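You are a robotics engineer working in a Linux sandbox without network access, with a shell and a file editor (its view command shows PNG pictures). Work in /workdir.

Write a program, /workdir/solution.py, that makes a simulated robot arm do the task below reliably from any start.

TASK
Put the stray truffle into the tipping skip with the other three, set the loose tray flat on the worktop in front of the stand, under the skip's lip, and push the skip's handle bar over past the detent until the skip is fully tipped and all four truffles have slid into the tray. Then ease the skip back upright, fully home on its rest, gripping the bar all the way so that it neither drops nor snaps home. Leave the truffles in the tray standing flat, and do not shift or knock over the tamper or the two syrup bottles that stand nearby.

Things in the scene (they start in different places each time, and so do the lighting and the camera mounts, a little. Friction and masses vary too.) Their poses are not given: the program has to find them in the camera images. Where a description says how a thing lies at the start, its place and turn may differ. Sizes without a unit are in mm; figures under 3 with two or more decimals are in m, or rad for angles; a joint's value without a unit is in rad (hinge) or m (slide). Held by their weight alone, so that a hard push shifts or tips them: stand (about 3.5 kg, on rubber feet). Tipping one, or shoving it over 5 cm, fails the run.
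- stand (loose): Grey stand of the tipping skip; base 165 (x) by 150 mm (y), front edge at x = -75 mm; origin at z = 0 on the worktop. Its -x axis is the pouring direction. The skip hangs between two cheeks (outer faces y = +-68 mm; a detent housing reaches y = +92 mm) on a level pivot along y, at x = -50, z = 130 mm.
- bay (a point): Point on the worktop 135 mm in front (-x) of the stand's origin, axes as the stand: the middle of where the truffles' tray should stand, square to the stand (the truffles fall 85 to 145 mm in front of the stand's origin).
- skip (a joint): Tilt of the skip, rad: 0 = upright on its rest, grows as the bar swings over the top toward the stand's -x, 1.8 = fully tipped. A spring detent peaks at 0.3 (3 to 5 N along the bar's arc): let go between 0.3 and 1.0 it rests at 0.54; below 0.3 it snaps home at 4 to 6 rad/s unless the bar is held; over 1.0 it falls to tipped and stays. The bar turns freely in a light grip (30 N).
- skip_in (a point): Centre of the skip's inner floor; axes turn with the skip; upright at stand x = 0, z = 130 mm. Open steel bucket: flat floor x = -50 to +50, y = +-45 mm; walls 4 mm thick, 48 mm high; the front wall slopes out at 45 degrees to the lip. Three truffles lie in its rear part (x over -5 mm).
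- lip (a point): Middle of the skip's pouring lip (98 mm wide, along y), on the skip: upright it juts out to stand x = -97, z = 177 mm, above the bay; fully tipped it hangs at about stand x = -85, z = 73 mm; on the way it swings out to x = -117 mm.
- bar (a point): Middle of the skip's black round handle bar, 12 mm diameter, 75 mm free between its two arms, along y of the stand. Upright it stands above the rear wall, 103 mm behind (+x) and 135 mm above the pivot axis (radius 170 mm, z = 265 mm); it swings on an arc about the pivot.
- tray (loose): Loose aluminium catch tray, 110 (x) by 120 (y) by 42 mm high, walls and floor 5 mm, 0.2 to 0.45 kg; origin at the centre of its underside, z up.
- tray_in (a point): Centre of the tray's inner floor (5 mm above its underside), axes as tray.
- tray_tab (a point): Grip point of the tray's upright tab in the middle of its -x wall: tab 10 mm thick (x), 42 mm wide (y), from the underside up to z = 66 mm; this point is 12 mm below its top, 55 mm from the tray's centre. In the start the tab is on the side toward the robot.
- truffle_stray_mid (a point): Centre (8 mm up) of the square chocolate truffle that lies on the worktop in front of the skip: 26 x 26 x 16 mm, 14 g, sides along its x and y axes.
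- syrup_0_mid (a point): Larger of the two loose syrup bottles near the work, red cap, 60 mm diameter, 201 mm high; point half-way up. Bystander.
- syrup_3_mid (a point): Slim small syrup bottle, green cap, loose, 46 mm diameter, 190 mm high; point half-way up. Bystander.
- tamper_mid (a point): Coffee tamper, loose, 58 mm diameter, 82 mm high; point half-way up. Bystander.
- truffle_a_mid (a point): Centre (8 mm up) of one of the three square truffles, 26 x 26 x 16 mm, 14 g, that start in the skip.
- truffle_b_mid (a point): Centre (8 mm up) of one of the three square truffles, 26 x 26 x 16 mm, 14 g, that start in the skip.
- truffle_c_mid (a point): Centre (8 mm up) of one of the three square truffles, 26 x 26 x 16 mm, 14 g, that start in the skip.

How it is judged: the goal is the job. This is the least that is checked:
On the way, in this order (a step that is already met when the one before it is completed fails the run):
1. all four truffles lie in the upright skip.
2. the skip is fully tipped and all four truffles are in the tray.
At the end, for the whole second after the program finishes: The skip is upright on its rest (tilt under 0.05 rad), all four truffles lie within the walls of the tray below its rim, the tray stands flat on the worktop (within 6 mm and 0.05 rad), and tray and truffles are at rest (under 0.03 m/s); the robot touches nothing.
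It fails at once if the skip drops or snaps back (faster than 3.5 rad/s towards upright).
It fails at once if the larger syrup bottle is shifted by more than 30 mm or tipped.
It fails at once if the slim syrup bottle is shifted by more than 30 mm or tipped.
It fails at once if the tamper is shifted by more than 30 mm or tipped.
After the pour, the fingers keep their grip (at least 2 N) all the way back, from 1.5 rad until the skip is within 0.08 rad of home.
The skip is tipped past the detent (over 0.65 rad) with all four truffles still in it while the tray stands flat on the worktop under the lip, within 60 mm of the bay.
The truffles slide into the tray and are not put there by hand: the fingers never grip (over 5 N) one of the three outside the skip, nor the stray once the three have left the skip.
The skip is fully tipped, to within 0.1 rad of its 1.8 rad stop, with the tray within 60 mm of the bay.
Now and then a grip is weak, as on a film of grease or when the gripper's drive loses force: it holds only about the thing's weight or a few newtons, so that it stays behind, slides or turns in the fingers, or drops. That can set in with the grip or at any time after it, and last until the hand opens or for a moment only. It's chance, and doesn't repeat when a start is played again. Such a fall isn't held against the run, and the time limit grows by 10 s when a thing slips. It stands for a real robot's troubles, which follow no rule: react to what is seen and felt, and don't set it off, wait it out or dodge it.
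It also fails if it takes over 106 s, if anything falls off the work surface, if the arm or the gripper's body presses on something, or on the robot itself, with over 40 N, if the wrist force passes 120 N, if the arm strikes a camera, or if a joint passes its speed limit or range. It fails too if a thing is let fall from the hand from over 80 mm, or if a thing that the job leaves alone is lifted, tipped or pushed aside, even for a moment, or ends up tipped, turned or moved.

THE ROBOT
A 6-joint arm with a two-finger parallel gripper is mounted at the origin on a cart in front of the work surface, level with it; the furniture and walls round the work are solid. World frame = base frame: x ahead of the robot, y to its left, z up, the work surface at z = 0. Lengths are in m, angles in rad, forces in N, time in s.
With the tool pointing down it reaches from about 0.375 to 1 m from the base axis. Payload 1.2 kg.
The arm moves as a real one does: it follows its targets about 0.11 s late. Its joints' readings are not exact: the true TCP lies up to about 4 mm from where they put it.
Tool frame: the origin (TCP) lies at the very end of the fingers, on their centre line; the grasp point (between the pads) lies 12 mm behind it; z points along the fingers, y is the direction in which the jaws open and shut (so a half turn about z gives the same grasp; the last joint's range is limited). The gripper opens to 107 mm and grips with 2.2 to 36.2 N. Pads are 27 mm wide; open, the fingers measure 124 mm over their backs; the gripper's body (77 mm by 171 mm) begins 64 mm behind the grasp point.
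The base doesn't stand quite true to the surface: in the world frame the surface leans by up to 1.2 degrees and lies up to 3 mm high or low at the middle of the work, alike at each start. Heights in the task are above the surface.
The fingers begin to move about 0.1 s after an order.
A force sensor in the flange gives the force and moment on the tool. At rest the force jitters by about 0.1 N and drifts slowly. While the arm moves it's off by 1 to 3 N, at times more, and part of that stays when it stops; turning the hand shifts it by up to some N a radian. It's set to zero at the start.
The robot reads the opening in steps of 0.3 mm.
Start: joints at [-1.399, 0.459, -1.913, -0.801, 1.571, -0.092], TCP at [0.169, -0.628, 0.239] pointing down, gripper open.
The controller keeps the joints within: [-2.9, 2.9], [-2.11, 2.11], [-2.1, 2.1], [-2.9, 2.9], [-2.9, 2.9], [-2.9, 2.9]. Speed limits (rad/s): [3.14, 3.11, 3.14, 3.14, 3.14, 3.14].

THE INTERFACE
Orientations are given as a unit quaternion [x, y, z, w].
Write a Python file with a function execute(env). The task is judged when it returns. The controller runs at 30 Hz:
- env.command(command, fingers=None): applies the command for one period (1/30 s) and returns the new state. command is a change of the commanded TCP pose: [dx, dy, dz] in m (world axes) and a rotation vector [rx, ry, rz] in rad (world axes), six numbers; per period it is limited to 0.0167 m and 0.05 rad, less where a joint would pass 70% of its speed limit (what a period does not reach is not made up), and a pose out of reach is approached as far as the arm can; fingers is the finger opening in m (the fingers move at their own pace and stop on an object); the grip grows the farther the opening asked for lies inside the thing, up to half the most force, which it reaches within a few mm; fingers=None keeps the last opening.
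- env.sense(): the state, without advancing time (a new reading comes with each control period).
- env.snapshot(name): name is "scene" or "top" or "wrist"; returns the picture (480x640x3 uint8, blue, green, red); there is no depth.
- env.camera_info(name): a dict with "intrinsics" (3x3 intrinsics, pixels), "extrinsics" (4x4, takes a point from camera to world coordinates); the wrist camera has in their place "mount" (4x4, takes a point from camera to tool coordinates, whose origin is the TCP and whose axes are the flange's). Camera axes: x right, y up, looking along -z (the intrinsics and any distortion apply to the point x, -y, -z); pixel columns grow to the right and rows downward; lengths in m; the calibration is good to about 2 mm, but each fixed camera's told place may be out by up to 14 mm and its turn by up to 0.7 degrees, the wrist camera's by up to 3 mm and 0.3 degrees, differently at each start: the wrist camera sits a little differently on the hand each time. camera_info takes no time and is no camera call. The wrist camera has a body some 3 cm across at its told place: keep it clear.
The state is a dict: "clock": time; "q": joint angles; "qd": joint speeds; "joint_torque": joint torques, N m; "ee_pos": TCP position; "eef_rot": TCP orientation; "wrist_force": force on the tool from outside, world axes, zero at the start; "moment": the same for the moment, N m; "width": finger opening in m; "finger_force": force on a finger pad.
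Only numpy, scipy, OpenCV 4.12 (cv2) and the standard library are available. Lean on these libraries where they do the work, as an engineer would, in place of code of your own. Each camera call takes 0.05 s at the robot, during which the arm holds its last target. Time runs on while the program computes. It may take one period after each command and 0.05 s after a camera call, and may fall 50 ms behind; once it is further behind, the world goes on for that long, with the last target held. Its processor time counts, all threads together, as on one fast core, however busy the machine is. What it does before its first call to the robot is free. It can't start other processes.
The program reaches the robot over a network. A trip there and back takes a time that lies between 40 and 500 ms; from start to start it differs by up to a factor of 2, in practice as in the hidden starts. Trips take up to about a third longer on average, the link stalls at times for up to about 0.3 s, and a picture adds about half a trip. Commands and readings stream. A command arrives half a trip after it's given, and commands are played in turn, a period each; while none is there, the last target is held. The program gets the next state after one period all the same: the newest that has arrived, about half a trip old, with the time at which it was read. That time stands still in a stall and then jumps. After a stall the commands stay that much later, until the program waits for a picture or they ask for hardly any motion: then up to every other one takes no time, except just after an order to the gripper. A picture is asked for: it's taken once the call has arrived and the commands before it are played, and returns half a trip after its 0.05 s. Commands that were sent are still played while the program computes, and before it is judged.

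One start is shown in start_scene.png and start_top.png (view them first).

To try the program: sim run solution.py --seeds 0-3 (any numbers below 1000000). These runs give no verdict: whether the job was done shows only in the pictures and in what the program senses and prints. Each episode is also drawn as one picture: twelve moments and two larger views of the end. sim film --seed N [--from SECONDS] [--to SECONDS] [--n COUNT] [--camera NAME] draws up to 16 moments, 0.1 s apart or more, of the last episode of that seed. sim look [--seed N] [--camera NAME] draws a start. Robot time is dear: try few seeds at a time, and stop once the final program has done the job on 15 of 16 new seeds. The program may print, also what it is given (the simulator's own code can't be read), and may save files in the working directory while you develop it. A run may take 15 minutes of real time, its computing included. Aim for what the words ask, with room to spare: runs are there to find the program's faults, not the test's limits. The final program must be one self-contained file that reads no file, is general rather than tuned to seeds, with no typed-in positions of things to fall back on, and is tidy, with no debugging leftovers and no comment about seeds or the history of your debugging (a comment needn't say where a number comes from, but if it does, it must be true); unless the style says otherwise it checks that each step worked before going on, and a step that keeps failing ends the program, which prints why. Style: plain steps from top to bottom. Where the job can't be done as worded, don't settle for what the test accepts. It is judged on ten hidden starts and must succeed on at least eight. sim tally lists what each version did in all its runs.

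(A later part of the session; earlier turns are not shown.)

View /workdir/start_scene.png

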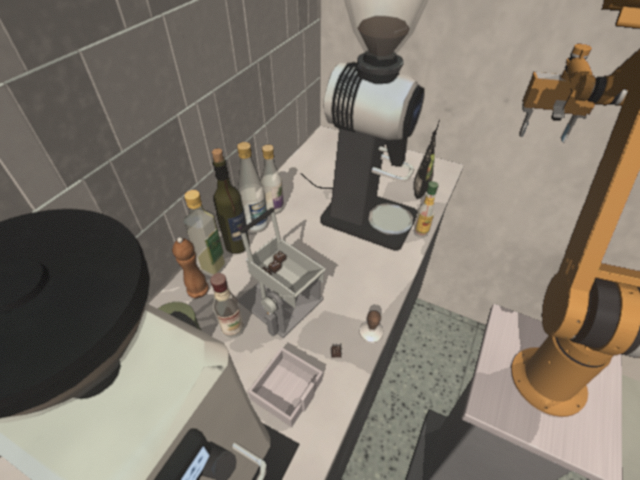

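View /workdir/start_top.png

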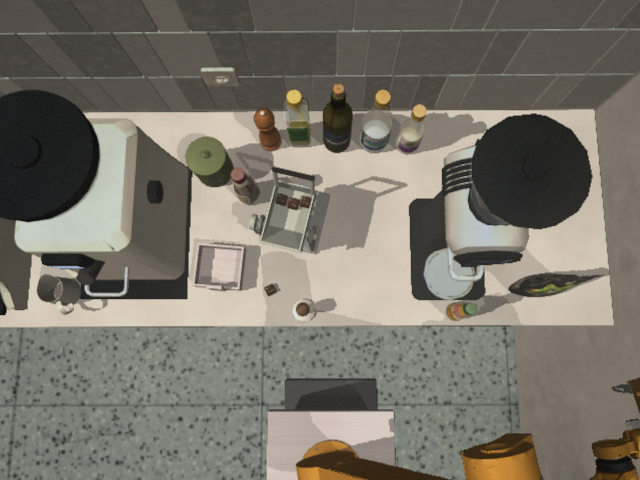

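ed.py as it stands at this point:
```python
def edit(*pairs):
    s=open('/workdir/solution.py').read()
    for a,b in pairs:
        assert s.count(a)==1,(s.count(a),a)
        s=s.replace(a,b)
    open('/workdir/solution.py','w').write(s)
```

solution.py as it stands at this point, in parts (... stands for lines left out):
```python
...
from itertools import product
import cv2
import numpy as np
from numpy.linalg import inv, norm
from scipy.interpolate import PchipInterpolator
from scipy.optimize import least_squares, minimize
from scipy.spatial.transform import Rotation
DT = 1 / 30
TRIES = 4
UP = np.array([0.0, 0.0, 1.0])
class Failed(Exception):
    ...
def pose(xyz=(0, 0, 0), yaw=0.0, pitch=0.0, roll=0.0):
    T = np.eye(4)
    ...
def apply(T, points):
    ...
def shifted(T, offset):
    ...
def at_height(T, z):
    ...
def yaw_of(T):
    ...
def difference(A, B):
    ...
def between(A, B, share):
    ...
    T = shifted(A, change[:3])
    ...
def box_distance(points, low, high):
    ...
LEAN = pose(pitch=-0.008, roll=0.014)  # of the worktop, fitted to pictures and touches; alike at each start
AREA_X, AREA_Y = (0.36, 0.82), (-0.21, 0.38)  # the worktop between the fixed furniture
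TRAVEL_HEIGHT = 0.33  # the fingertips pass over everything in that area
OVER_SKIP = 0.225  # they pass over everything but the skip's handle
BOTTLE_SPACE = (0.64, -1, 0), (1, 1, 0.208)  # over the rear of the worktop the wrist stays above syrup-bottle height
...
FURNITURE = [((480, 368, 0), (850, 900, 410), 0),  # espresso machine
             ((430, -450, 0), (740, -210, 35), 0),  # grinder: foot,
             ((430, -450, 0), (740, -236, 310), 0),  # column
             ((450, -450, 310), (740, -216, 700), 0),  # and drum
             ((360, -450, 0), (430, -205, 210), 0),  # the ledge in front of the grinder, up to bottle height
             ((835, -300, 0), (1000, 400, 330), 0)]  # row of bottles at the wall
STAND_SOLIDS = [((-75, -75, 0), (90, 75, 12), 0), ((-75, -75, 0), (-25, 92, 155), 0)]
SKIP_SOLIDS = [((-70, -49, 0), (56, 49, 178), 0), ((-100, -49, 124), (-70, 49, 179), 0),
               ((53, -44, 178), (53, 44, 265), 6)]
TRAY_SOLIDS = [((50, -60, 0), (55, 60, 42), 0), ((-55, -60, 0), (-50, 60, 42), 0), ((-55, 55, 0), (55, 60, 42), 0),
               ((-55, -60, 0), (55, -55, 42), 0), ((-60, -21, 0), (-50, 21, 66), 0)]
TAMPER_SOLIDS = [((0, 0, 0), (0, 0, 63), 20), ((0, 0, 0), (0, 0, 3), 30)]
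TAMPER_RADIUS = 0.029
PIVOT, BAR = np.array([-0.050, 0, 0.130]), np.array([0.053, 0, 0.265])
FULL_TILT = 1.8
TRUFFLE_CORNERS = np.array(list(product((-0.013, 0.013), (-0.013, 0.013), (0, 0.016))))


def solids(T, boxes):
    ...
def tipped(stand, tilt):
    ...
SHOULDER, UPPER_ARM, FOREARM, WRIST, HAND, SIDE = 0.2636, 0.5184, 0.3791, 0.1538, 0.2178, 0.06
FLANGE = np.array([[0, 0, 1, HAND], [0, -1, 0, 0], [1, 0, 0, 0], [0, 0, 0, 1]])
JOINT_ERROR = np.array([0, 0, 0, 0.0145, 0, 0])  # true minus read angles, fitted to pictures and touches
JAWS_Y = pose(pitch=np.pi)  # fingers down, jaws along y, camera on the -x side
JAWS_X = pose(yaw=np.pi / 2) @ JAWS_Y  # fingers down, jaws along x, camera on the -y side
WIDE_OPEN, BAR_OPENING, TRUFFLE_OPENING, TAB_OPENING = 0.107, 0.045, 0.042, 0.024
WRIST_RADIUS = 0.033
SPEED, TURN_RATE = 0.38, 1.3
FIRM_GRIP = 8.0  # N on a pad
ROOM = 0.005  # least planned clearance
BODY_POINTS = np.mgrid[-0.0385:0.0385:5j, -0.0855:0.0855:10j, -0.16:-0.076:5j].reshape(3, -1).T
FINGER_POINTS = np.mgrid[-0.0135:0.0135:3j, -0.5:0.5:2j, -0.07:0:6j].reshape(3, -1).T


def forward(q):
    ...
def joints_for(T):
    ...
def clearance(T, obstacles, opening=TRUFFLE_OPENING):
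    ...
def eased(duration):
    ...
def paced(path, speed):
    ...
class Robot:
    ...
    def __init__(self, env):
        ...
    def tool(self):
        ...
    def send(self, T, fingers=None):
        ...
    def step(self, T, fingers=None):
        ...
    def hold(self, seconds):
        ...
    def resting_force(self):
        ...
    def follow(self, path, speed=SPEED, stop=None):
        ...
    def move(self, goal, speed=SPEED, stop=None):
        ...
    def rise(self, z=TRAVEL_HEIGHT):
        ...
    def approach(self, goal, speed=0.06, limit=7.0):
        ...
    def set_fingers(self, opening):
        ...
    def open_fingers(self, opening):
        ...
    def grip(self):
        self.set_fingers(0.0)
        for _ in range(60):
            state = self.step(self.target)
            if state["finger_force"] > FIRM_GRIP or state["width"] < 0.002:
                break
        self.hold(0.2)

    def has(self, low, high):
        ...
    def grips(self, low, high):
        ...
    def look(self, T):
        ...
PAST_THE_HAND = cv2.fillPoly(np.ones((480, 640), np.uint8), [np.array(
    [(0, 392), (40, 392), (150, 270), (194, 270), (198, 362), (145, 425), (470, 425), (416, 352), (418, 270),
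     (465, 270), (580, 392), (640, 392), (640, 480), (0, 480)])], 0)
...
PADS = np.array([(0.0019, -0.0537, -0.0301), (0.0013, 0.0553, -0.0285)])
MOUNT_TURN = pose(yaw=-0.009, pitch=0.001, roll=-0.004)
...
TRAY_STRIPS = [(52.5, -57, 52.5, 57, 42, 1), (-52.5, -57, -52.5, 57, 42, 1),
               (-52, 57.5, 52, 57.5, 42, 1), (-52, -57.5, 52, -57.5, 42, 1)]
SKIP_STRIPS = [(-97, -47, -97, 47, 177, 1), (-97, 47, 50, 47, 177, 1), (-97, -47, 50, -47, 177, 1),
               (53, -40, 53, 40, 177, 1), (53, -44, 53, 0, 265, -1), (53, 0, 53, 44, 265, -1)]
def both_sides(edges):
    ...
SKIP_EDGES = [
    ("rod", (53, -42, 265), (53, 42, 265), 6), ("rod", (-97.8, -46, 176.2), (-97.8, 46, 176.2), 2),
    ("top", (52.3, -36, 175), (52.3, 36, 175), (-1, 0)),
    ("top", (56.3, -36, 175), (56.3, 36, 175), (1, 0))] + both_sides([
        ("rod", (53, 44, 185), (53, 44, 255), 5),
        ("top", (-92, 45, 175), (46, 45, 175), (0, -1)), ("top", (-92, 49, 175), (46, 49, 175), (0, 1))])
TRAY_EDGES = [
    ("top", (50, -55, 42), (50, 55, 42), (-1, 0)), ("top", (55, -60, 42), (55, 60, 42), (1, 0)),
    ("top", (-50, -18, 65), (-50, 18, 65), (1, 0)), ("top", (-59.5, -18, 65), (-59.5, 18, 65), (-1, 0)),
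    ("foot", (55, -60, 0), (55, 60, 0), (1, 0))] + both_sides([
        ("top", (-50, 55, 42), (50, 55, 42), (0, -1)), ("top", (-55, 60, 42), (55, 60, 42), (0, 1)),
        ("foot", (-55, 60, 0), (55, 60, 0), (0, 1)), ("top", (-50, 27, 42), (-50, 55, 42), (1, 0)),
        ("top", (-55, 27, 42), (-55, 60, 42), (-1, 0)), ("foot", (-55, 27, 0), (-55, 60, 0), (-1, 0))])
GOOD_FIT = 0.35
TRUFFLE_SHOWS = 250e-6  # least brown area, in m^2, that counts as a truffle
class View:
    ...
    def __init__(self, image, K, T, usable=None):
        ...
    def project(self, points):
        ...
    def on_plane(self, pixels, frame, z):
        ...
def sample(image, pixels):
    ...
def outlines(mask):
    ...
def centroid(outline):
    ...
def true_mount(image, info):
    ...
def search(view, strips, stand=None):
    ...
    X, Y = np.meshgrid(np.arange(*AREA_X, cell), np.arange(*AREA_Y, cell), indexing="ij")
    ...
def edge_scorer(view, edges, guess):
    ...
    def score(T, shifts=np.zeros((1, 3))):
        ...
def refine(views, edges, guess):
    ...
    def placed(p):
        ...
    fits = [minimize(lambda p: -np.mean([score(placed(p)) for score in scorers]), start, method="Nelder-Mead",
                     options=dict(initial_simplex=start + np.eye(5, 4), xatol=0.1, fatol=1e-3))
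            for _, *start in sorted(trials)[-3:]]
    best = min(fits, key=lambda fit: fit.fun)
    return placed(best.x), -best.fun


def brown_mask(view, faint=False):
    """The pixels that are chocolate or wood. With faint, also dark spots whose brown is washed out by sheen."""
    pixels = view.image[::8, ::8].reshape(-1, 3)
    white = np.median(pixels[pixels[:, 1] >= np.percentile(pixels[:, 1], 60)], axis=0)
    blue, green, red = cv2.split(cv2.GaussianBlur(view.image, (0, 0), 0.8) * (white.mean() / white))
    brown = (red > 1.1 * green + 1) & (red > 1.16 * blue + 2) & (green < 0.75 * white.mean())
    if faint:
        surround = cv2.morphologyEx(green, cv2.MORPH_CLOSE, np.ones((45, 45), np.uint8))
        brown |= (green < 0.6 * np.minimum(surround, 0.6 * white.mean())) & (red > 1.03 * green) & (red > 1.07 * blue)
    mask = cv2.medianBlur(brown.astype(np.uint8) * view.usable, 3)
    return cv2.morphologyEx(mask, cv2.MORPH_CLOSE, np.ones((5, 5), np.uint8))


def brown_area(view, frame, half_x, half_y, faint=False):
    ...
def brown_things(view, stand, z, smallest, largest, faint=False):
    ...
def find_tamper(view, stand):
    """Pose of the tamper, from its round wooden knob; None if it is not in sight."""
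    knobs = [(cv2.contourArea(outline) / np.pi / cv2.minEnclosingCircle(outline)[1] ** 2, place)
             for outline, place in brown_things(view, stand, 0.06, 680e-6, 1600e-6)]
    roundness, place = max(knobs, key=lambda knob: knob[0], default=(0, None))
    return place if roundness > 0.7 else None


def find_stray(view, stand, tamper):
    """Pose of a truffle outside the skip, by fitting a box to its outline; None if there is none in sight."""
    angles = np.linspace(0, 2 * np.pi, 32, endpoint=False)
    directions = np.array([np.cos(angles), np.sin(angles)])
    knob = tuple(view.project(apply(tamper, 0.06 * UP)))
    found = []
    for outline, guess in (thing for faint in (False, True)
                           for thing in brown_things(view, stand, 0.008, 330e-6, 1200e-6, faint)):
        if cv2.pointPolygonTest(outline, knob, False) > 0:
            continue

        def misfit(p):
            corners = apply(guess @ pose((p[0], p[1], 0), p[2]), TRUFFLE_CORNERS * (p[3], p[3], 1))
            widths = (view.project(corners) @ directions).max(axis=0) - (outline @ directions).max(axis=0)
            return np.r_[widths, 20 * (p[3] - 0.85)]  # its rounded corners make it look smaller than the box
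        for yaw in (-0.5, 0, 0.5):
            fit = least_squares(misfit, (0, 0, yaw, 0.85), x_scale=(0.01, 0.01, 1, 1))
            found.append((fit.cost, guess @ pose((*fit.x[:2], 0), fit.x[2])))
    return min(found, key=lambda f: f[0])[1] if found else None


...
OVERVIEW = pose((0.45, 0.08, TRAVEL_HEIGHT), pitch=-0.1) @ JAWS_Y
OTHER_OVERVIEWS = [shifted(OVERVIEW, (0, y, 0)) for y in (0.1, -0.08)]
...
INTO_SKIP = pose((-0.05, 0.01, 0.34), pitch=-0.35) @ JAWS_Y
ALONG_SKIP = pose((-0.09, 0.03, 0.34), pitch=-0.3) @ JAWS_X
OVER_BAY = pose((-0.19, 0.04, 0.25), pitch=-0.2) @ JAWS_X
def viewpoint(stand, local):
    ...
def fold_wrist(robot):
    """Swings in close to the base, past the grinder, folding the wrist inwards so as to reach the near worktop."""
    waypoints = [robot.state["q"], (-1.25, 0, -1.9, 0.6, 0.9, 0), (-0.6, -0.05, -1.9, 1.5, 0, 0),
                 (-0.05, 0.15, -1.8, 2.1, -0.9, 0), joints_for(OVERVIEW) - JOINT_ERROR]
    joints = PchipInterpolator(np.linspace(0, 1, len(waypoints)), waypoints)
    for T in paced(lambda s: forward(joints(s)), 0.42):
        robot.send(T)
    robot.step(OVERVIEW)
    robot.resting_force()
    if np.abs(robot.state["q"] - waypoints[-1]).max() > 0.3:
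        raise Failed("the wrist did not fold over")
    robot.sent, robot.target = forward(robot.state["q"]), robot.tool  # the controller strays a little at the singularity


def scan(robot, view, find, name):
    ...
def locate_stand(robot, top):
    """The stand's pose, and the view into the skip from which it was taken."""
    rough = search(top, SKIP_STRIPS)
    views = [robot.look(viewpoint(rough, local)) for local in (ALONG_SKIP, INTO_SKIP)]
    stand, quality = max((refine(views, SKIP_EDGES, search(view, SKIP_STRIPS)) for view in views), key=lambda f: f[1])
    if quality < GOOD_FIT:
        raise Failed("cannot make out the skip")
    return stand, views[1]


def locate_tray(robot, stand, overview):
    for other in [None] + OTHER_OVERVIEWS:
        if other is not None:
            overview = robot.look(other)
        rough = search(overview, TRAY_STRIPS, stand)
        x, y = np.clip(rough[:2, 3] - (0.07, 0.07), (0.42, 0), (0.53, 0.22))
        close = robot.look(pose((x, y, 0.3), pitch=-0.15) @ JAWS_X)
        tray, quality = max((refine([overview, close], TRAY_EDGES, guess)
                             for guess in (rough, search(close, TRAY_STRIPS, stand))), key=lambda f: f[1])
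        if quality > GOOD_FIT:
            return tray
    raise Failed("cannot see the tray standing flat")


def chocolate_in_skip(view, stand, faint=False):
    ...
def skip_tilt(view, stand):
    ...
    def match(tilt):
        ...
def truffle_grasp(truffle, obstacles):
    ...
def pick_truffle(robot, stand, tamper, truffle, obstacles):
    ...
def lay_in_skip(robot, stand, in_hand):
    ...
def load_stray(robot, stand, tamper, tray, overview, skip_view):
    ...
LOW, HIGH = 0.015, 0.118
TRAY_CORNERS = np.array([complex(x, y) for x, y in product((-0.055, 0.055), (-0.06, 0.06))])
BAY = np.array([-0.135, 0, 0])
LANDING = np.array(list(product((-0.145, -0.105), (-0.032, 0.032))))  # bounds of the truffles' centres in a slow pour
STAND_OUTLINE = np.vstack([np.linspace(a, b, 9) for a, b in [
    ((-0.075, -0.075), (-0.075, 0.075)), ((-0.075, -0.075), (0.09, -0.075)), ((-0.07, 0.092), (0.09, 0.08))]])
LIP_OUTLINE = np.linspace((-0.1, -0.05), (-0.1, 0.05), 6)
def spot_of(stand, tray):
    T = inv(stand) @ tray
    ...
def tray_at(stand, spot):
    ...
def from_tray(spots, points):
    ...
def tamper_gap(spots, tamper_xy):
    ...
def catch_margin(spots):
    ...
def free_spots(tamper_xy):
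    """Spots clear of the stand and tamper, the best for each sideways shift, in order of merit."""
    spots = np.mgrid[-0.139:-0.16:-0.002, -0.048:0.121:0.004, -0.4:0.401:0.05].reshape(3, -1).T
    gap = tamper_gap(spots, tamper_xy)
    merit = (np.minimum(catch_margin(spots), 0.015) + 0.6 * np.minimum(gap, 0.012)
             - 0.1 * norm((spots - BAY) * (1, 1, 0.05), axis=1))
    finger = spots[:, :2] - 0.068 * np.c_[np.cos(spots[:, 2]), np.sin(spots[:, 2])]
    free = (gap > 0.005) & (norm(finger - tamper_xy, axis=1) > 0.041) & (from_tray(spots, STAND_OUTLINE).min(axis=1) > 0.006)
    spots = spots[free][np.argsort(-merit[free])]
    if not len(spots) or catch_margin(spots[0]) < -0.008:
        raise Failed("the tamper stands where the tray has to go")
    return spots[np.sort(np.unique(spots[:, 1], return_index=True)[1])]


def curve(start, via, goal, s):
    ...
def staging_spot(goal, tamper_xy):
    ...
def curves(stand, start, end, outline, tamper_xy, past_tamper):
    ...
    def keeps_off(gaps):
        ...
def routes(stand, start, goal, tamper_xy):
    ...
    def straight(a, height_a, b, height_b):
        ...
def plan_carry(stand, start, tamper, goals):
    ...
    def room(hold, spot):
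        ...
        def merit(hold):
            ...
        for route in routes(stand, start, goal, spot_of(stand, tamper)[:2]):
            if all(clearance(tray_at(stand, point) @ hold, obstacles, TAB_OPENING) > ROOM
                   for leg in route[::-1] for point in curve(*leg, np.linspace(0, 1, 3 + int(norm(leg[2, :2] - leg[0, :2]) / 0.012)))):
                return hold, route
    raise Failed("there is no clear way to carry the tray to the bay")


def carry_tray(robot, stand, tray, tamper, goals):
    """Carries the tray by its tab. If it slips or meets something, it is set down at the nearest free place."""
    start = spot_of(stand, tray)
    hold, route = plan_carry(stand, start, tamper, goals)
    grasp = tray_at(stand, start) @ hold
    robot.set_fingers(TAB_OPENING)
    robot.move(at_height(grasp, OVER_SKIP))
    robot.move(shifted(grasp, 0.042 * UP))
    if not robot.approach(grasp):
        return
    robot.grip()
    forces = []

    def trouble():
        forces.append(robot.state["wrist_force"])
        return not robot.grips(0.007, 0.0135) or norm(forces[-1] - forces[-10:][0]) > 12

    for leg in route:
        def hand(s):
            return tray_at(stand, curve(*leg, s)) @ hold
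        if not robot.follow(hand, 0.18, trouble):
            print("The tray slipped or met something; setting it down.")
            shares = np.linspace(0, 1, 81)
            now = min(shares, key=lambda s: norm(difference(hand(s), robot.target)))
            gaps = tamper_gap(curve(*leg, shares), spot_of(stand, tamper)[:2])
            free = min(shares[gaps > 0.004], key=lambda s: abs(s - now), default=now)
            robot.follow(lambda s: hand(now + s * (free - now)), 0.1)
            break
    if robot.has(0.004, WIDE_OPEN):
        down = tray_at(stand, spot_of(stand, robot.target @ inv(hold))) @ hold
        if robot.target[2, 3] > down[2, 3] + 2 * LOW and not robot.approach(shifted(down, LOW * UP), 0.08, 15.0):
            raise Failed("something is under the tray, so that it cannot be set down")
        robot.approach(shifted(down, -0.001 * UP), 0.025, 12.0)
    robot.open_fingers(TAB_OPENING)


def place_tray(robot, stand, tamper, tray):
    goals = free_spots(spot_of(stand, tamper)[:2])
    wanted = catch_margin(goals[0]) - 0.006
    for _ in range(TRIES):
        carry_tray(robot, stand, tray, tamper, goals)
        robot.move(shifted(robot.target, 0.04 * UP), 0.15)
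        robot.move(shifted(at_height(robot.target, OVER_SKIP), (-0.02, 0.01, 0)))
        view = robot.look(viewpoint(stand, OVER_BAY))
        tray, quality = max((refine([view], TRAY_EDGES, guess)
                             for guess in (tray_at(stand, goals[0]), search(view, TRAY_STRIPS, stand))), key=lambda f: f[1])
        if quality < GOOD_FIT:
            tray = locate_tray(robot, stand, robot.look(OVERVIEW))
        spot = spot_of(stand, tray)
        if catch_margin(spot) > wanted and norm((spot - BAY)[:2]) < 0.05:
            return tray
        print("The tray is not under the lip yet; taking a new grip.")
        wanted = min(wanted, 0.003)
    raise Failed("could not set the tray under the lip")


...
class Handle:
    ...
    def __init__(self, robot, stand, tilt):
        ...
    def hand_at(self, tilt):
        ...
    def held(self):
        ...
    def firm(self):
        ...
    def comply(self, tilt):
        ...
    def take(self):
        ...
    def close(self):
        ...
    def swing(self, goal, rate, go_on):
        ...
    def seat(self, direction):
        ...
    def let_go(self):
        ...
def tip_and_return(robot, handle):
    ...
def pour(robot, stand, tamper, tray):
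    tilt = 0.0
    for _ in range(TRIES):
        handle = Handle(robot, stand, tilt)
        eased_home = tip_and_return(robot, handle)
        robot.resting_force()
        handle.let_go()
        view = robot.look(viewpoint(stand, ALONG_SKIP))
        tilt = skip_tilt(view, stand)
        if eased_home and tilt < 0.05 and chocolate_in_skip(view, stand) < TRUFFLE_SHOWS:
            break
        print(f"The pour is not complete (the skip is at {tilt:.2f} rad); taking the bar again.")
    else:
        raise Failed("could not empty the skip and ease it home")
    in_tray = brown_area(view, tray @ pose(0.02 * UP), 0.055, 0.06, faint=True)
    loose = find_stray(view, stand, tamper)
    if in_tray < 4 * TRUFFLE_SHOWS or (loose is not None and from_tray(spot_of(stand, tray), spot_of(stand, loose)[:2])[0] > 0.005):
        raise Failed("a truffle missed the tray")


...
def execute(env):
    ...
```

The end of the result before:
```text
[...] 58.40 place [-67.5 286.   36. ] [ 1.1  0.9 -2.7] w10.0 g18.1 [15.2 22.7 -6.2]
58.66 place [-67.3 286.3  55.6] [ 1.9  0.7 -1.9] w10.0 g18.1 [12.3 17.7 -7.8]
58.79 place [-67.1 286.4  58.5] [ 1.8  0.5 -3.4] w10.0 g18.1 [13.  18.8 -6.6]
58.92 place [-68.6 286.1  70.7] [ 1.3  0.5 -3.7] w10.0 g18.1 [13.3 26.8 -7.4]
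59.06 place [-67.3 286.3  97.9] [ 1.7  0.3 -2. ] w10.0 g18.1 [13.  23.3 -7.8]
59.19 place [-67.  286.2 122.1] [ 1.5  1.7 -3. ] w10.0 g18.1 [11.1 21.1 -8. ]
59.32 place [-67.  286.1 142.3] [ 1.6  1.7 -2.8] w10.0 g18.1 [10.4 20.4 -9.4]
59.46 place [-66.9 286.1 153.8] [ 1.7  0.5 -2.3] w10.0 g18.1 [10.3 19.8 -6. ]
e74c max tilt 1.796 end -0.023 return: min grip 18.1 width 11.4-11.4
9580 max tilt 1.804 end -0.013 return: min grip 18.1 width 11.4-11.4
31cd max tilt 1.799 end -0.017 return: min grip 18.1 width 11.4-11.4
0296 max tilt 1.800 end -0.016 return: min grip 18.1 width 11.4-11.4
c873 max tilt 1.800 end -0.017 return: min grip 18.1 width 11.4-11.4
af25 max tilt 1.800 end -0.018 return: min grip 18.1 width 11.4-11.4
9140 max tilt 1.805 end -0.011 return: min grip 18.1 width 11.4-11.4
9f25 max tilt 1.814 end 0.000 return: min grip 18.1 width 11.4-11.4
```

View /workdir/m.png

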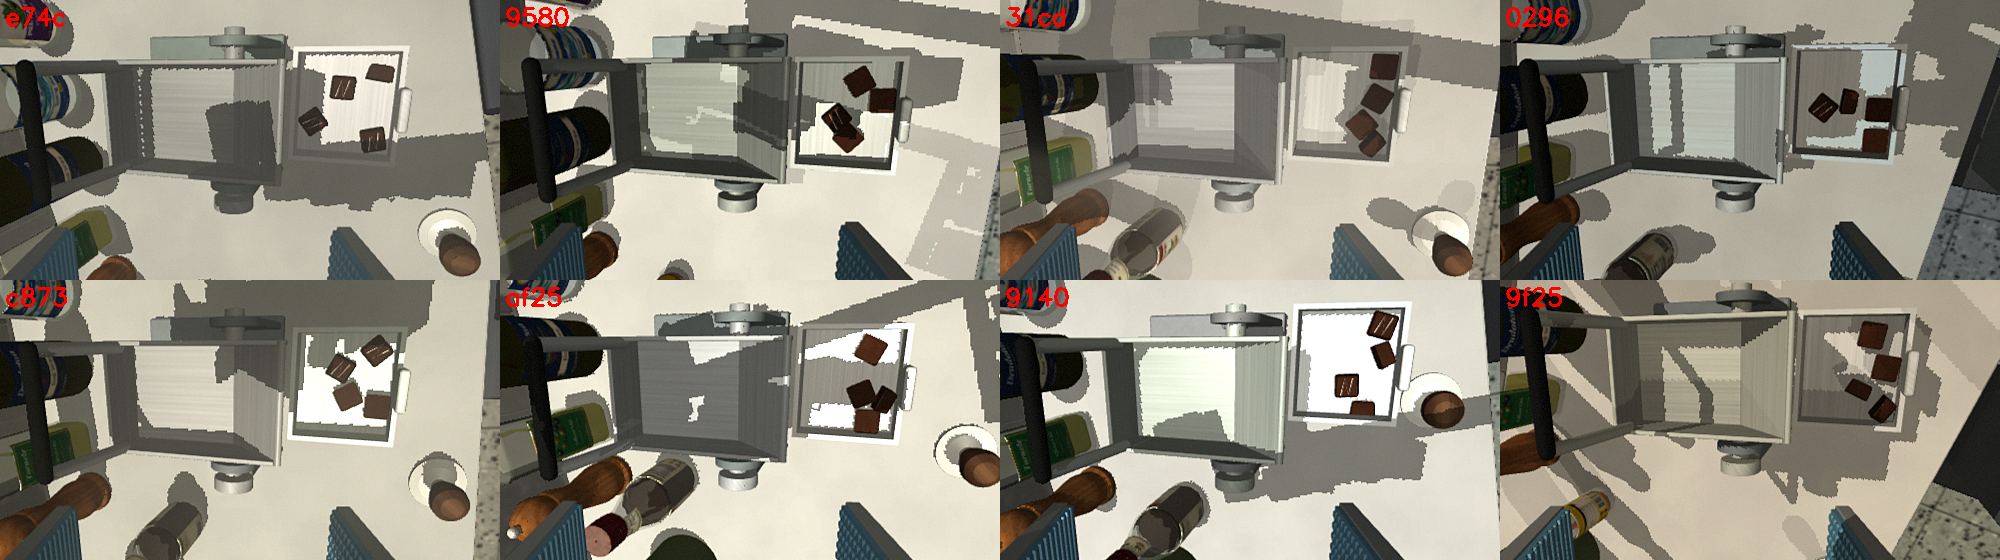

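```bash
cd /workdir; python3 - <<'E'
from ed import edit
edit(("TRIES = 4","TRIES = 6"),("FIRM_GRIP = 8.0","FIRM_GRIP = 12.0"),('state["finger_force"] > FIRM_GRIP or','state["finger_force"] > 2 or'),
('''def brown_mask(''','''def best_fit(views, edges, guesses):
    """The best refined pose from several guesses; None if none of them fits well."""
    T, quality = max((refine(views, edges, guess) for guess in guesses), key=lambda fit: fit[1])
    return T if quality > GOOD_FIT else None


def brown_mask('''),
('''    stand, quality = max((refine(views, SKIP_EDGES, search(view, SKIP_STRIPS)) for view in views), key=lambda f: f[1])
    if quality < GOOD_FIT:''','''    stand = best_fit(views, SKIP_EDGES, [search(view, SKIP_STRIPS) for view in views])
    if stand is None:'''),
('''def locate_tray(''','''def over_tray(tray):
    """A viewpoint for the tray, kept within easy reach."""
    x, y = np.clip(tray[:2, 3] - (0.07, 0.07), (0.42, 0), (0.53, 0.22))
    return pose((x, y, 0.3), pitch=-0.15) @ JAWS_X


def locate_tray('''),
('''        x, y = np.clip(rough[:2, 3] - (0.07, 0.07), (0.42, 0), (0.53, 0.22))
        close = robot.look(pose((x, y, 0.3), pitch=-0.15) @ JAWS_X)
        tray, quality = max((refine([overview, close], TRAY_EDGES, guess)
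                             for guess in (rough, search(close, TRAY_STRIPS, stand))), key=lambda f: f[1])
        if quality > GOOD_FIT:
''','''        close = robot.look(over_tray(rough))
        tray = best_fit([overview, close], TRAY_EDGES, [rough, search(close, TRAY_STRIPS, stand)])
        if tray is not None:
'''),
('''"""Carries the tray by its tab. If it slips or meets something, it is set down at the nearest free place."""''','''"""Carries the tray by its tab and returns the spot where the hand left it.

    If the tray slips or meets something, it is set down at the nearest free place on the route."""'''),
("    if not robot.approach(grasp):\n        return\n","    if not robot.approach(grasp):\n        return start\n"),
('''    if robot.has(0.004, WIDE_OPEN):
        down = tray_at(stand, spot_of(stand, robot.target @ inv(hold))) @ hold
''','''    spot = spot_of(stand, robot.target @ inv(hold))
    if robot.has(0.004, WIDE_OPEN):
        down = tray_at(stand, spot) @ hold
'''),
("    robot.open_fingers(TAB_OPENING)\n","    robot.open_fingers(TAB_OPENING)\n    return spot\n"),
("        carry_tray(robot, stand, tray, tamper, goals)\n","        spot = carry_tray(robot, stand, tray, tamper, goals)\n"),
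('''        view = robot.look(viewpoint(stand, OVER_BAY))
        tray, quality = max((refine([view], TRAY_EDGES, guess)
                             for guess in (tray_at(stand, goals[0]), search(view, TRAY_STRIPS, stand))), key=lambda f: f[1])
        if quality < GOOD_FIT:
''','''        left = tray_at(stand, spot)
        view = robot.look(viewpoint(stand, OVER_BAY) if abs(spot[1]) < 0.06 else over_tray(left))
        tray = best_fit([view], TRAY_EDGES, [left, search(view, TRAY_STRIPS, stand)])
        if tray is None:
'''),
('''    loose = find_stray(view, stand, tamper)
    if in_tray < 4 * TRUFFLE_SHOWS or (loose is not None and from_tray(spot_of(stand, tray), spot_of(stand, loose)[:2])[0] > 0.005):
''','''    spilt = any(from_tray(spot_of(stand, tray), spot_of(stand, place)[:2])[0] > 0.005
                for _, place in truffle_patches(view, stand, tamper))
    if spilt or in_tray < 4 * TRUFFLE_SHOWS:
'''),
('''def find_stray(''','''def truffle_patches(view, stand, tamper, faint=False):
    knob = tuple(view.project(apply(tamper, KNOB_HEIGHT * UP)))
    return [(outline, place) for outline, place in brown_things(view, stand, 0.008, 330e-6, 1200e-6, faint)
            if cv2.pointPolygonTest(outline, knob, False) < 0]


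def find_stray('''),
('''    knob = tuple(view.project(apply(tamper, 0.06 * UP)))
''',''),
('''(thing for faint in (False, True)
                           for thing in brown_things(view, stand, 0.008, 330e-6, 1200e-6, faint)):
        if cv2.pointPolygonTest(outline, knob, False) > 0:
            continue

''','''truffle_patches(view, stand, tamper) + truffle_patches(view, stand, tamper, faint=True):
'''),
("stand, 0.06, 680e-6","stand, KNOB_HEIGHT, 680e-6"),("TAMPER_RADIUS = 0.029","TAMPER_RADIUS, KNOB_HEIGHT = 0.029, 0.06"),
("    free = (gap > 0.005) & (norm(finger - tamper_xy, axis=1) > 0.041) & (from_tray(spots, STAND_OUTLINE).min(axis=1) > 0.006)","    free = ((gap > 0.005) & (norm(finger - tamper_xy, axis=1) > 0.041)\n            & (from_tray(spots, STAND_OUTLINE).min(axis=1) > 0.006))"),
('''    robot.sent, robot.target = forward(robot.state["q"]), robot.tool  # the controller strays a little at the singularity
''','''    # The controller's target strays a little on the way through the wrist's singularity.
    robot.sent, robot.target = forward(robot.state["q"]), robot.tool
'''),
)
E
awk 'length>120{print FILENAME": "FNR}' solution.py; wc -l solution.py; sed -n '/looking around/,$p' solution.py; sim run solution.py --seeds 200-203
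```

```text
solution.py: 456
solution.py: 689
solution.py: 786
1002 solution.py
# ------------------------------------------------------------------ looking around

OVERVIEW = pose((0.45, 0.08, TRAVEL_HEIGHT), pitch=-0.1) @ JAWS_Y
OTHER_OVERVIEWS = [shifted(OVERVIEW, (0, y, 0)) for y in (0.1, -0.08)]
# Viewpoints in the stand's frame.
INTO_SKIP = pose((-0.05, 0.01, 0.34), pitch=-0.35) @ JAWS_Y
ALONG_SKIP = pose((-0.09, 0.03, 0.34), pitch=-0.3) @ JAWS_X
OVER_BAY = pose((-0.19, 0.04, 0.25), pitch=-0.2) @ JAWS_X


def viewpoint(stand, local):
    """A viewpoint given in the stand's frame, moved sideways if the wrist needs more room."""
    options = [shifted(stand @ local, (0, y, 0)) for y in np.arange(0, 0.1, 0.01)]
    return max(options, key=lambda T: min(clearance(T, []), 0.02))


def fold_wrist(robot):
    """Swings in close to the base, past the grinder, folding the wrist inwards so as to reach the near worktop."""
    waypoints = [robot.state["q"], (-1.25, 0, -1.9, 0.6, 0.9, 0), (-0.6, -0.05, -1.9, 1.5, 0, 0),
                 (-0.05, 0.15, -1.8, 2.1, -0.9, 0), joints_for(OVERVIEW) - JOINT_ERROR]
    joints = PchipInterpolator(np.linspace(0, 1, len(waypoints)), waypoints)
    for T in paced(lambda s: forward(joints(s)), 0.42):
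        robot.send(T)
    robot.step(OVERVIEW)
    robot.resting_force()
    if np.abs(robot.state["q"] - waypoints[-1]).max() > 0.3:
        raise Failed("the wrist did not fold over")
    # The controller's target strays a little on the way through the wrist's singularity.
    robot.sent, robot.target = forward(robot.state["q"]), robot.tool


def scan(robot, view, find, name):
    """Returns find(view), trying further viewpoints if this view does not show the thing."""
    thing = find(view)
    for other in OTHER_OVERVIEWS:
        if thing is None:
            thing = find(robot.look(other))
    if thing is None:
        raise Failed(f"cannot see the {name}")
    return thing


def locate_stand(robot, top):
    """The stand's pose, and the view into the skip from which it was taken."""
    rough = search(top, SKIP_STRIPS)
    views = [robot.look(viewpoint(rough, local)) for local in (ALONG_SKIP, INTO_SKIP)]
    stand = best_fit(views, SKIP_EDGES, [search(view, SKIP_STRIPS) for view in views])
    if stand is None:
        raise Failed("cannot make out the skip")
    return stand, views[1]


def over_tray(tray):
    """A viewpoint for the tray, kept within easy reach."""
    x, y = np.clip(tray[:2, 3] - (0.07, 0.07), (0.42, 0), (0.53, 0.22))
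    return pose((x, y, 0.3), pitch=-0.15) @ JAWS_X


def locate_tray(robot, stand, overview):
    for other in [None] + OTHER_OVERVIEWS:
        if other is not None:
            overview = robot.look(other)
        rough = search(overview, TRAY_STRIPS, stand)
        close = robot.look(over_tray(rough))
        tray = best_fit([overview, close], TRAY_EDGES, [rough, search(close, TRAY_STRIPS, stand)])
        if tray is not None:
            return tray
    raise Failed("cannot see the tray standing flat")


def chocolate_in_skip(view, stand, faint=False):
    return brown_area(view, stand @ pose((0, 0, 0.14)), 0.062, 0.047, faint)


def skip_tilt(view, stand):
    """Of the tilts at which the skip can rest, the one where its edges and its black bar best match the view."""
    def match(tilt):
        skip = tipped(stand, tilt)
        bar = view.project(apply(skip, np.linspace(BAR - (0, 0.04, 0), BAR + (0, 0.04, 0), 12)))
        brightness = np.percentile(sample(view.log, bar[None]), 80)
        edges = edge_scorer(view, SKIP_EDGES, skip)(skip, np.outer(np.linspace(-0.002, 0.002, 5), stand[:3, 1]))
        return edges.max() - 0.2 * (brightness if brightness > 0 else 5)
    return max(np.r_[-0.02:0.021:0.01, 0.46:0.62:0.01, FULL_TILT - 0.03:FULL_TILT + 0.031:0.01], key=match)


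# ------------------------------------------------------------------ the stray truffle

def truffle_grasp(truffle, obstacles):
    """Poses (above, near, grasp) with room round the hand and wrist, in an attitude close to that used in the skip."""
    options = []
    for offset, most_roll in [((0, 0), 0.14), ((-0.03, 0.04), 0.14), ((0, 0.03), 0.25), ((-0.02, 0.09), 0.25)]:
        for quarter, pitch, roll in product(range(4), np.arange(-0.6, 0.61, 0.15), (0, -most_roll, most_roll)):
            height = 0.0025 + 0.0135 * abs(np.sin(pitch)) + 0.03 * abs(roll)
            grasp = truffle @ pose(height * UP, quarter * np.pi / 2, pitch, roll) @ JAWS_Y
            near, above = shifted(grasp, 0.03 * UP), at_height(shifted(grasp, (*offset, 0)), OVER_SKIP)
            turn = abs(yaw_of(grasp @ JAWS_Y))
            if turn < 2.2 and (room := clearance(grasp, obstacles)) > ROOM:
                room = min(room, *(clearance(between(near, above, s), obstacles) for s in (0, 0.15, 0.3, 0.5, 0.75, 1)))
                merit = min(room, 0.025) - 0.004 * turn - 0.01 * abs(pitch + 0.2) - 0.05 * abs(roll)
                options.append((room > ROOM, merit, (above, near, grasp)))
        if any(merit > 0.01 for _, merit, _ in options):
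            break
    if not any(fits for fits, *_ in options):
        raise Failed("there is no room for the hand at the stray truffle")
    return max(options, key=lambda option: option[:2])[2]


def pick_truffle(robot, stand, tamper, truffle, obstacles):
    """Picks the truffle up. Returns its pose in the hand, or None if it is not held."""
    above, near, grasp = truffle_grasp(truffle, obstacles)
    closer = find_stray(robot.look(above), stand, tamper)
    if closer is not None and norm(correction := (closer - truffle)[:3, 3]) < ROOM:
        truffle, near, grasp = (shifted(T, correction) for T in (truffle, near, grasp))
    robot.set_fingers(TRUFFLE_OPENING)
    robot.move(near, 0.25)
    if robot.approach(grasp):
        robot.grip()
    robot.move(near, 0.12)
    robot.resting_force()
    held = robot.grips(0.013, 0.032)
    if not held:
        if robot.has(0.013, 0.042):
            robot.approach(shifted(grasp, 0.002 * UP))
        robot.open_fingers(TRUFFLE_OPENING)
        robot.move(near, 0.12)
    robot.move(above)
    return inv(grasp) @ truffle if held else None


def lay_in_skip(robot, stand, in_hand):
    """Sets the held truffle down on the free front part of the skip's floor."""
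    options = []
    for roll in (0, -0.05, -0.1, -0.15):
        attitude = pose(pitch=-0.3, roll=roll) @ JAWS_Y
        corners = apply(attitude @ in_hand, TRUFFLE_CORNERS)
        lowest = min(corners[:, 2].min(), 0.03 * roll - 0.005)
        options.append(stand @ shifted(attitude, (-0.036 - corners[:, 0].mean(), 0, 0.132 - lowest)))
    release = max(options, key=lambda T: min(clearance(at_height(T, OVER_SKIP), []), 0.012))
    robot.move(at_height(release, OVER_SKIP))
    robot.move(shifted(release, 0.025 * UP))
    if robot.has(0.013, 0.042):
        robot.approach(release, 0.04, 4.0)
    robot.open_fingers(TRUFFLE_OPENING)
    robot.rise(OVER_SKIP)


def load_stray(robot, stand, tamper, tray, overview, skip_view):
    obstacles = solids(stand, STAND_SOLIDS + SKIP_SOLIDS) + solids(tray, TRAY_SOLIDS) + solids(tamper, TAMPER_SOLIDS)
    for _ in range(TRIES):
        truffle = scan(robot, overview, lambda view: find_stray(view, stand, tamper), "stray truffle")
        in_hand = pick_truffle(robot, stand, tamper, truffle, obstacles)
        if in_hand is not None:
            lay_in_skip(robot, stand, in_hand)
            view = robot.look(viewpoint(stand, INTO_SKIP))
            if any(chocolate_in_skip(view, stand, faint) - chocolate_in_skip(skip_view, stand, faint) > TRUFFLE_SHOWS
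                   for faint in (False, True)):
                return
        print("The stray truffle is not in the skip yet; looking for it again.")
        overview = robot.look(OVERVIEW)
    raise Failed("could not get the stray truffle into the skip")


# ------------------------------------------------------------------ the tray
# A spot is (x, y, yaw) of the tray in the stand's frame, followed by its height while it is carried.

LOW, HIGH = 0.015, 0.118
TRAY_CORNERS = np.array([complex(x, y) for x, y in product((-0.055, 0.055), (-0.06, 0.06))])
BAY = np.array([-0.135, 0, 0])
LANDING = np.array(list(product((-0.145, -0.105), (-0.032, 0.032))))  # bounds of the truffles' centres in a slow pour
STAND_OUTLINE = np.vstack([np.linspace(a, b, 9) for a, b in [
    ((-0.075, -0.075), (-0.075, 0.075)), ((-0.075, -0.075), (0.09, -0.075)), ((-0.07, 0.092), (0.09, 0.08))]])
LIP_OUTLINE = np.linspace((-0.1, -0.05), (-0.1, 0.05), 6)


def spot_of(stand, tray):
    T = inv(stand) @ tray
    return np.r_[T[:2, 3], yaw_of(T)]


def tray_at(stand, spot):
    return stand @ pose((spot[0], spot[1], spot[3] if len(spot) > 3 else 0), spot[2])


def from_tray(spots, points):
    """Distance of each point outside the outline of the tray at each spot."""
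    spots = np.asarray(spots)[..., None, :]
    offset = (points - spots[..., :2]) @ (1, 1j) * np.exp(-1j * spots[..., 2])
    local = np.stack([offset.real, offset.imag], axis=-1)
    return np.minimum(box_distance(local, (-0.055, -0.06), (0.055, 0.06)), box_distance(local, (-0.06, -0.021), (0, 0.021)))


def tamper_gap(spots, tamper_xy):
    return from_tray(spots, tamper_xy)[..., 0] - TAMPER_RADIUS


def catch_margin(spots):
    """How far inside the tray's walls the truffles come down."""
    return -from_tray(spots, LANDING).max(axis=-1) - 0.005


def free_spots(tamper_xy):
    """Spots clear of the stand and tamper, the best for each sideways shift, in order of merit."""
    spots = np.mgrid[-0.139:-0.16:-0.002, -0.048:0.121:0.004, -0.4:0.401:0.05].reshape(3, -1).T
    gap = tamper_gap(spots, tamper_xy)
    merit = (np.minimum(catch_margin(spots), 0.015) + 0.6 * np.minimum(gap, 0.012)
             - 0.1 * norm((spots - BAY) * (1, 1, 0.05), axis=1))
    finger = spots[:, :2] - 0.068 * np.c_[np.cos(spots[:, 2]), np.sin(spots[:, 2])]
    free = ((gap > 0.005) & (norm(finger - tamper_xy, axis=1) > 0.041)
            & (from_tray(spots, STAND_OUTLINE).min(axis=1) > 0.006))
    spots = spots[free][np.argsort(-merit[free])]
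    if not len(spots) or catch_margin(spots[0]) < -0.008:
        raise Failed("the tamper stands where the tray has to go")
    return spots[np.sort(np.unique(spots[:, 1], return_index=True)[1])]


def curve(start, via, goal, s):
    s = np.asarray(s)[..., None]
    return (1 - s) ** 2 * start + 2 * s * (1 - s) * via + s ** 2 * goal


def staging_spot(goal, tamper_xy):
    """The spot nearest the goal at which the tray can come down between the skip and the tamper."""
    spots = goal + np.mgrid[-0.05:0.001:0.002, -0.08:0.081:0.004, 0:1].reshape(3, -1).T
    way_in = tamper_gap(np.linspace(spots, goal, 9), tamper_xy).min(axis=0)
    free = spots[(from_tray(spots, np.vstack([STAND_OUTLINE, LIP_OUTLINE])).min(axis=1) > 0.008) & (way_in > 0.004)]
    return min(free, key=lambda spot: norm(spot - goal), default=None)


def curves(stand, start, end, outline, tamper_xy, past_tamper):
    """Via spots of the best curves that stay over the worktop and miss the outline, and the tamper if so asked."""
    middle = (start + end) / 2
    vias = middle + np.mgrid[-0.16:0.041:0.01, -0.1:0.121:0.02, -0.8:0.81:0.4].reshape(3, -1).T
    spots = curve(start, vias[:, None], end, np.linspace(0, 1, 21))
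    to_stand, to_tamper = from_tray(spots, outline).min(axis=2), tamper_gap(spots, tamper_xy)
    from_start, from_end = (norm(spots[..., :2] - spot[:2], axis=2) for spot in (start, end))

    def keeps_off(gaps):
        needed = np.minimum(gaps[:, :1] - 0.001 + 0.03 * from_start, gaps[:, -1:] - 0.001 + 0.03 * from_end)
        return (gaps > np.minimum(needed, 0.012)).all(axis=1)
    corners = spots[..., :2] @ [[1], [1j]] + np.exp(1j * spots[..., 2:]) * TRAY_CORNERS
    corners = complex(*stand[:2, 3]) + np.exp(1j * yaw_of(stand)) * corners
    x, y = corners.real.max(axis=2), corners.imag.max(axis=2)
    good = (keeps_off(to_stand) & keeps_off(AREA_Y[1] - y) & (corners.real.mean(axis=2).min(axis=1) > AREA_X[0] + 0.05)
            & (x.max(axis=1) < x[0, [0, -1]].max() + 0.004))  # never back towards the bottles
    if past_tamper:
        good &= keeps_off(to_tamper)
    merit = (np.minimum(to_tamper, 0.03).mean(axis=1) + np.minimum(to_stand, 0.025).mean(axis=1)
             - 0.05 * norm((vias - middle) * (1, 1, 0.1), axis=1))
    return vias[good][np.argsort(-merit[good])][:200:5]


def routes(stand, start, goal, tamper_xy):
    """Ways to the goal: first just above the worktop and round the tamper, then high over it.

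    A route is a list of legs, a leg a curve (from, via, to) of (x, y, yaw, height)."""
    def straight(a, height_a, b, height_b):
        return np.linspace(np.r_[a, height_a], np.r_[b, height_b], 3)

    for via in curves(stand, start, goal, STAND_OUTLINE, tamper_xy, True):
        yield [straight(start, 0, start, LOW), np.c_[[start, via, goal], [LOW] * 3]]
    staging = staging_spot(goal, tamper_xy)
    if staging is not None and from_tray(start, LIP_OUTLINE).min() > 0.003:
        for via in curves(stand, start, staging, np.vstack([STAND_OUTLINE, LIP_OUTLINE]), tamper_xy, False):
            yield [straight(start, 0, start, HIGH), np.c_[[start, via, staging], [HIGH] * 3],
                   straight(staging, HIGH, staging, LOW), straight(staging, LOW, goal, LOW)]


def plan_carry(stand, start, tamper, goals):
    """The hand's pose on the tray, and a route to the best goal that the wrist has room for with one grip."""
    obstacles = solids(stand, STAND_SOLIDS + SKIP_SOLIDS) + solids(tamper, TAMPER_SOLIDS)

    def room(hold, spot):
        hand = tray_at(stand, spot) @ hold
        return min(clearance(shifted(hand, z * UP), obstacles, TAB_OPENING) for z in (0, 0.04, 0.1, 0.19))
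    holds = [pose((-0.055, 0, 0.052), roll=roll) @ JAWS_X @ pose(0.014 * UP) for roll in np.arange(-0.45, 0.46, 0.05)]
    holds = [hold for hold in holds if room(hold, start) > ROOM]
    for goal in goals:
        def merit(hold):
            furniture = min(clearance(tray_at(stand, spot) @ hold, []) for spot in (start, goal))
            return min(furniture, 0.025) - 0.02 * abs(hold[1, 2])
        hold = max((hold for hold in holds if room(hold, goal) > ROOM), key=merit, default=None)
        if hold is None:
            continue
        for route in routes(stand, start, goal, spot_of(stand, tamper)[:2]):
            if all(clearance(tray_at(stand, point) @ hold, obstacles, TAB_OPENING) > ROOM
                   for leg in route[::-1] for point in curve(*leg, np.linspace(0, 1, 3 + int(norm(leg[2, :2] - leg[0, :2]) / 0.012)))):
                return hold, route
    raise Failed("there is no clear way to carry the tray to the bay")


def carry_tray(robot, stand, tray, tamper, goals):
    """Carries the tray by its tab and returns the spot where the hand left it.

    If the tray slips or meets something, it is set down at the nearest free place on the route."""
    start = spot_of(stand, tray)
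    hold, route = plan_carry(stand, start, tamper, goals)
    grasp = tray_at(stand, start) @ hold
    robot.set_fingers(TAB_OPENING)
    robot.move(at_height(grasp, OVER_SKIP))
    robot.move(shifted(grasp, 0.042 * UP))
    if not robot.approach(grasp):
        return start
    robot.grip()
    forces = []

    def trouble():
        forces.append(robot.state["wrist_force"])
        return not robot.grips(0.007, 0.0135) or norm(forces[-1] - forces[-10:][0]) > 12

    for leg in route:
        def hand(s):
            return tray_at(stand, curve(*leg, s)) @ hold
        if not robot.follow(hand, 0.18, trouble):
            print("The tray slipped or met something; setting it down.")
            shares = np.linspace(0, 1, 81)
            now = min(shares, key=lambda s: norm(difference(hand(s), robot.target)))
            gaps = tamper_gap(curve(*leg, shares), spot_of(stand, tamper)[:2])
            free = min(shares[gaps > 0.004], key=lambda s: abs(s - now), default=now)
            robot.follow(lambda s: hand(now + s * (free - now)), 0.1)
            break
    spot = spot_of(stand, robot.target @ inv(hold))
    if robot.has(0.004, WIDE_OPEN):
        down = tray_at(stand, spot) @ hold
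        if robot.target[2, 3] > down[2, 3] + 2 * LOW and not robot.approach(shifted(down, LOW * UP), 0.08, 15.0):
            raise Failed("something is under the tray, so that it cannot be set down")
        robot.approach(shifted(down, -0.001 * UP), 0.025, 12.0)
    robot.open_fingers(TAB_OPENING)
    return spot


def place_tray(robot, stand, tamper, tray):
    goals = free_spots(spot_of(stand, tamper)[:2])
    wanted = catch_margin(goals[0]) - 0.006
    for _ in range(TRIES):
        spot = carry_tray(robot, stand, tray, tamper, goals)
        robot.move(shifted(robot.target, 0.04 * UP), 0.15)
        robot.move(shifted(at_height(robot.target, OVER_SKIP), (-0.02, 0.01, 0)))
        left = tray_at(stand, spot)
        view = robot.look(viewpoint(stand, OVER_BAY) if abs(spot[1]) < 0.06 else over_tray(left))
        tray = best_fit([view], TRAY_EDGES, [left, search(view, TRAY_STRIPS, stand)])
        if tray is None:
            tray = locate_tray(robot, stand, robot.look(OVERVIEW))
        spot = spot_of(stand, tray)
        if catch_margin(spot) > wanted and norm((spot - BAY)[:2]) < 0.05:
            return tray
        print("The tray is not under the lip yet; taking a new grip.")
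        wanted = min(wanted, 0.003)
    raise Failed("could not set the tray under the lip")


# ------------------------------------------------------------------ the skip

class Handle:
    """The hand at the skip's bar. The hand keeps one attitude and lets the bar turn between the pads."""

    def __init__(self, robot, stand, tilt):
        self.robot, self.stand, self.tilt = robot, stand, tilt
        self.give = np.zeros(3)  # how far the hand has yielded to the bar
        self.rest = np.zeros(3)  # force reading of the free hand
        options = []
        for pitch, roll in product(np.arange(-0.35, -0.76, -0.1), np.arange(0, -0.41, -0.1)):
            self.attitude = pose(pitch=pitch) @ pose(roll=roll) @ JAWS_X @ pose(0.019 * UP)
            room = min(clearance(self.hand_at(t), []) for t in np.linspace(-0.1, FULL_TILT + 0.05, 9))
            options.append((min(room, 0.02) + 0.01 * pitch + 0.03 * roll, room, self.attitude))
        _, room, self.attitude = max(options, key=lambda option: option[0])
        if room < ROOM:
            raise Failed("the arm cannot follow the bar's arc")

    def hand_at(self, tilt):
        return shifted(self.stand @ pose(apply(tipped(pose(), tilt), BAR)) @ self.attitude, self.give)

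    def held(self):
        return self.robot.has(0.004, WIDE_OPEN)

    def firm(self):
        return self.robot.grips(0.008, 0.0155)

    def comply(self, tilt):
        """One period at this tilt, yielding to force across the arc and to a large force along it.

        Returns the force along the arc, positive towards tipped."""
        force = self.robot.state["wrist_force"] - self.rest
        radius = apply(tipped(self.stand, tilt), BAR) - apply(self.stand, PIVOT)
        tangent = np.cross(radius, self.stand[:3, 1]) / norm(radius)
        along = tangent * (force @ tangent)
        for part, ignored in ((force - along, 2.0), (along, 8.0)):
            excess = np.clip(norm(part) - ignored, 0, 25)
            self.give = self.give + 0.0003 * DT * excess * part / (norm(part) + 1e-9)
        self.tilt = tilt
        self.robot.step(self.hand_at(tilt))
        return force @ tangent

    def take(self):
        grasp = self.hand_at(self.tilt)
        self.robot.set_fingers(BAR_OPENING)
        ready = grasp @ pose(-0.045 * UP)
        self.robot.move(at_height(grasp @ pose(-0.07 * UP), max(ready[2, 3], TRAVEL_HEIGHT)))
        self.robot.move(ready)
        if self.robot.approach(grasp):
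            self.rest = self.robot.resting_force()
            self.close()

    def close(self):
        self.robot.grip()
        for _ in range(10):
            self.comply(self.tilt)

    def swing(self, goal, rate, go_on):
        """Moves the bar to the goal tilt as long as go_on() holds."""
        start = self.tilt
        for share in eased(abs(goal - start) / rate):
            self.comply(start + share * (goal - start))
            if not go_on():
                return False
        return True

    def seat(self, direction):
        """Creeps on until the skip's stop is felt, by 0.06 rad at most, and takes the load off again."""
        felt = []
        for tilt in self.tilt + direction * np.linspace(0, 0.06, 75):
            felt.append(-direction * self.comply(tilt))
            if len(felt) > 10 and np.mean(felt[-2:]) > 3.5:
                self.comply(tilt - direction * 0.008)
                break

    def let_go(self):
        self.robot.open_fingers(BAR_OPENING)
        self.robot.move(self.robot.target @ pose(-0.05 * UP), 0.15)
        self.robot.rise()


def tip_and_return(robot, handle):
    """Tips the skip fully and eases it home. A weak grip is renewed only where the skip lies on a stop."""
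    handle.take()
    if not handle.firm():
        return False
    if handle.tilt < 0.3 and not handle.swing(0.45, 0.25, handle.firm):
        handle.swing(0, 0.2, handle.held)
        return False
    for _ in range(TRIES):
        if not handle.swing(FULL_TILT - 0.015, 0.25, handle.held):
            return False
        handle.seat(+1)
        if not handle.firm():
            print("The grip on the bar is weak; renewing it.")
            robot.open_fingers(BAR_OPENING)
            handle.close()
        if handle.swing(0.4, 0.35, handle.firm):
            break
    else:
        raise Failed("the grip on the bar keeps giving way")
    if not handle.swing(0.02, 0.2, handle.held):
        return False
    handle.seat(-1)
    return handle.held()


def pour(robot, stand, tamper, tray):
    tilt = 0.0
    for _ in range(TRIES):
        handle = Handle(robot, stand, tilt)
        eased_home = tip_and_return(robot, handle)
        robot.resting_force()
        handle.let_go()
        view = robot.look(viewpoint(stand, ALONG_SKIP))
        tilt = skip_tilt(view, stand)
        if eased_home and tilt < 0.05 and chocolate_in_skip(view, stand) < TRUFFLE_SHOWS:
            break
        print(f"The pour is not complete (the skip is at {tilt:.2f} rad); taking the bar again.")
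    else:
        raise Failed("could not empty the skip and ease it home")
    in_tray = brown_area(view, tray @ pose(0.02 * UP), 0.055, 0.06, faint=True)
    spilt = any(from_tray(spot_of(stand, tray), spot_of(stand, place)[:2])[0] > 0.005
                for _, place in truffle_patches(view, stand, tamper))
    if spilt or in_tray < 4 * TRUFFLE_SHOWS:
        raise Failed("a truffle missed the tray")


# ------------------------------------------------------------------ the job

def execute(env):
    cv2.setNumThreads(1)
    robot = Robot(env)
    try:
        info = env.camera_info("top")
        top = View(env.snapshot("top"), info["intrinsics"], np.asarray(info["extrinsics"]))
        fold_wrist(robot)

        overview = robot.look(OVERVIEW)
        stand, skip_view = locate_stand(robot, top)
        tamper = scan(robot, overview, lambda view: find_tamper(view, stand), "tamper")

        load_stray(robot, stand, tamper, search(overview, TRAY_STRIPS, stand), overview, skip_view)
        print("The stray truffle is in the skip.")

        tray = place_tray(robot, stand, tamper, locate_tray(robot, stand, overview))
        print("The tray stands under the lip.")

        pour(robot, stand, tamper, tray)
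        print("The truffles are in the tray and the skip is home.")
    except Failed as why:
        print(f"Stopped: {why}.")
seed 200: ran (62.89 s, 3.67 s of it while the program computed)
  peaks (forces smoothed over 0.04 s; joint_speed as a share of its limit): {'wrist_N': 10.62, 'joint_speed': 0.47}
  printed:
    The stray truffle is in the skip.
    The tray stands under the lip.
    The truffles are in the tray and the skip is home.
seed 201: ran (64.17 s, 2.69 s of it while the program computed)
  peaks (forces smoothed over 0.04 s; joint_speed as a share of its limit): {'wrist_N': 11.69, 'joint_speed': 0.46}
  printed:
    The stray truffle is in the skip.
    The tray stands under the lip.
    The truffles are in the tray and the skip is home.
seed 202: ran (63.89 s, 2.92 s of it while the program computed)
  peaks (forces smoothed over 0.04 s; joint_speed as a share of its limit): {'wrist_N': 11.24, 'joint_speed': 0.46}
  printed:
    The stray truffle is in the skip.
    The tray stands under the lip.
    The truffles are in the tray and the skip is home.
seed 203: ran (61.39 s, 2.49 s of it while the program computed)
  peaks (forces smoothed over 0.04 s; joint_speed as a share of its limit): {'wrist_N': 11.22, 'joint_speed': 0.45}
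  printed:
    The stray truffle is in the skip.
    The tray stands under the lip.
    The truffles are in the tray and the skip is home.
seed 200 drawn, picture: /workdir/pics/film_30_200.png
seed 201 drawn, picture: /workdir/pics/film_30_201.png
seed 202 drawn, picture: /workdir/pics/film_30_202.png
seed 203 drawn, picture: /workdir/pics/film_30_203.png
4 run
```

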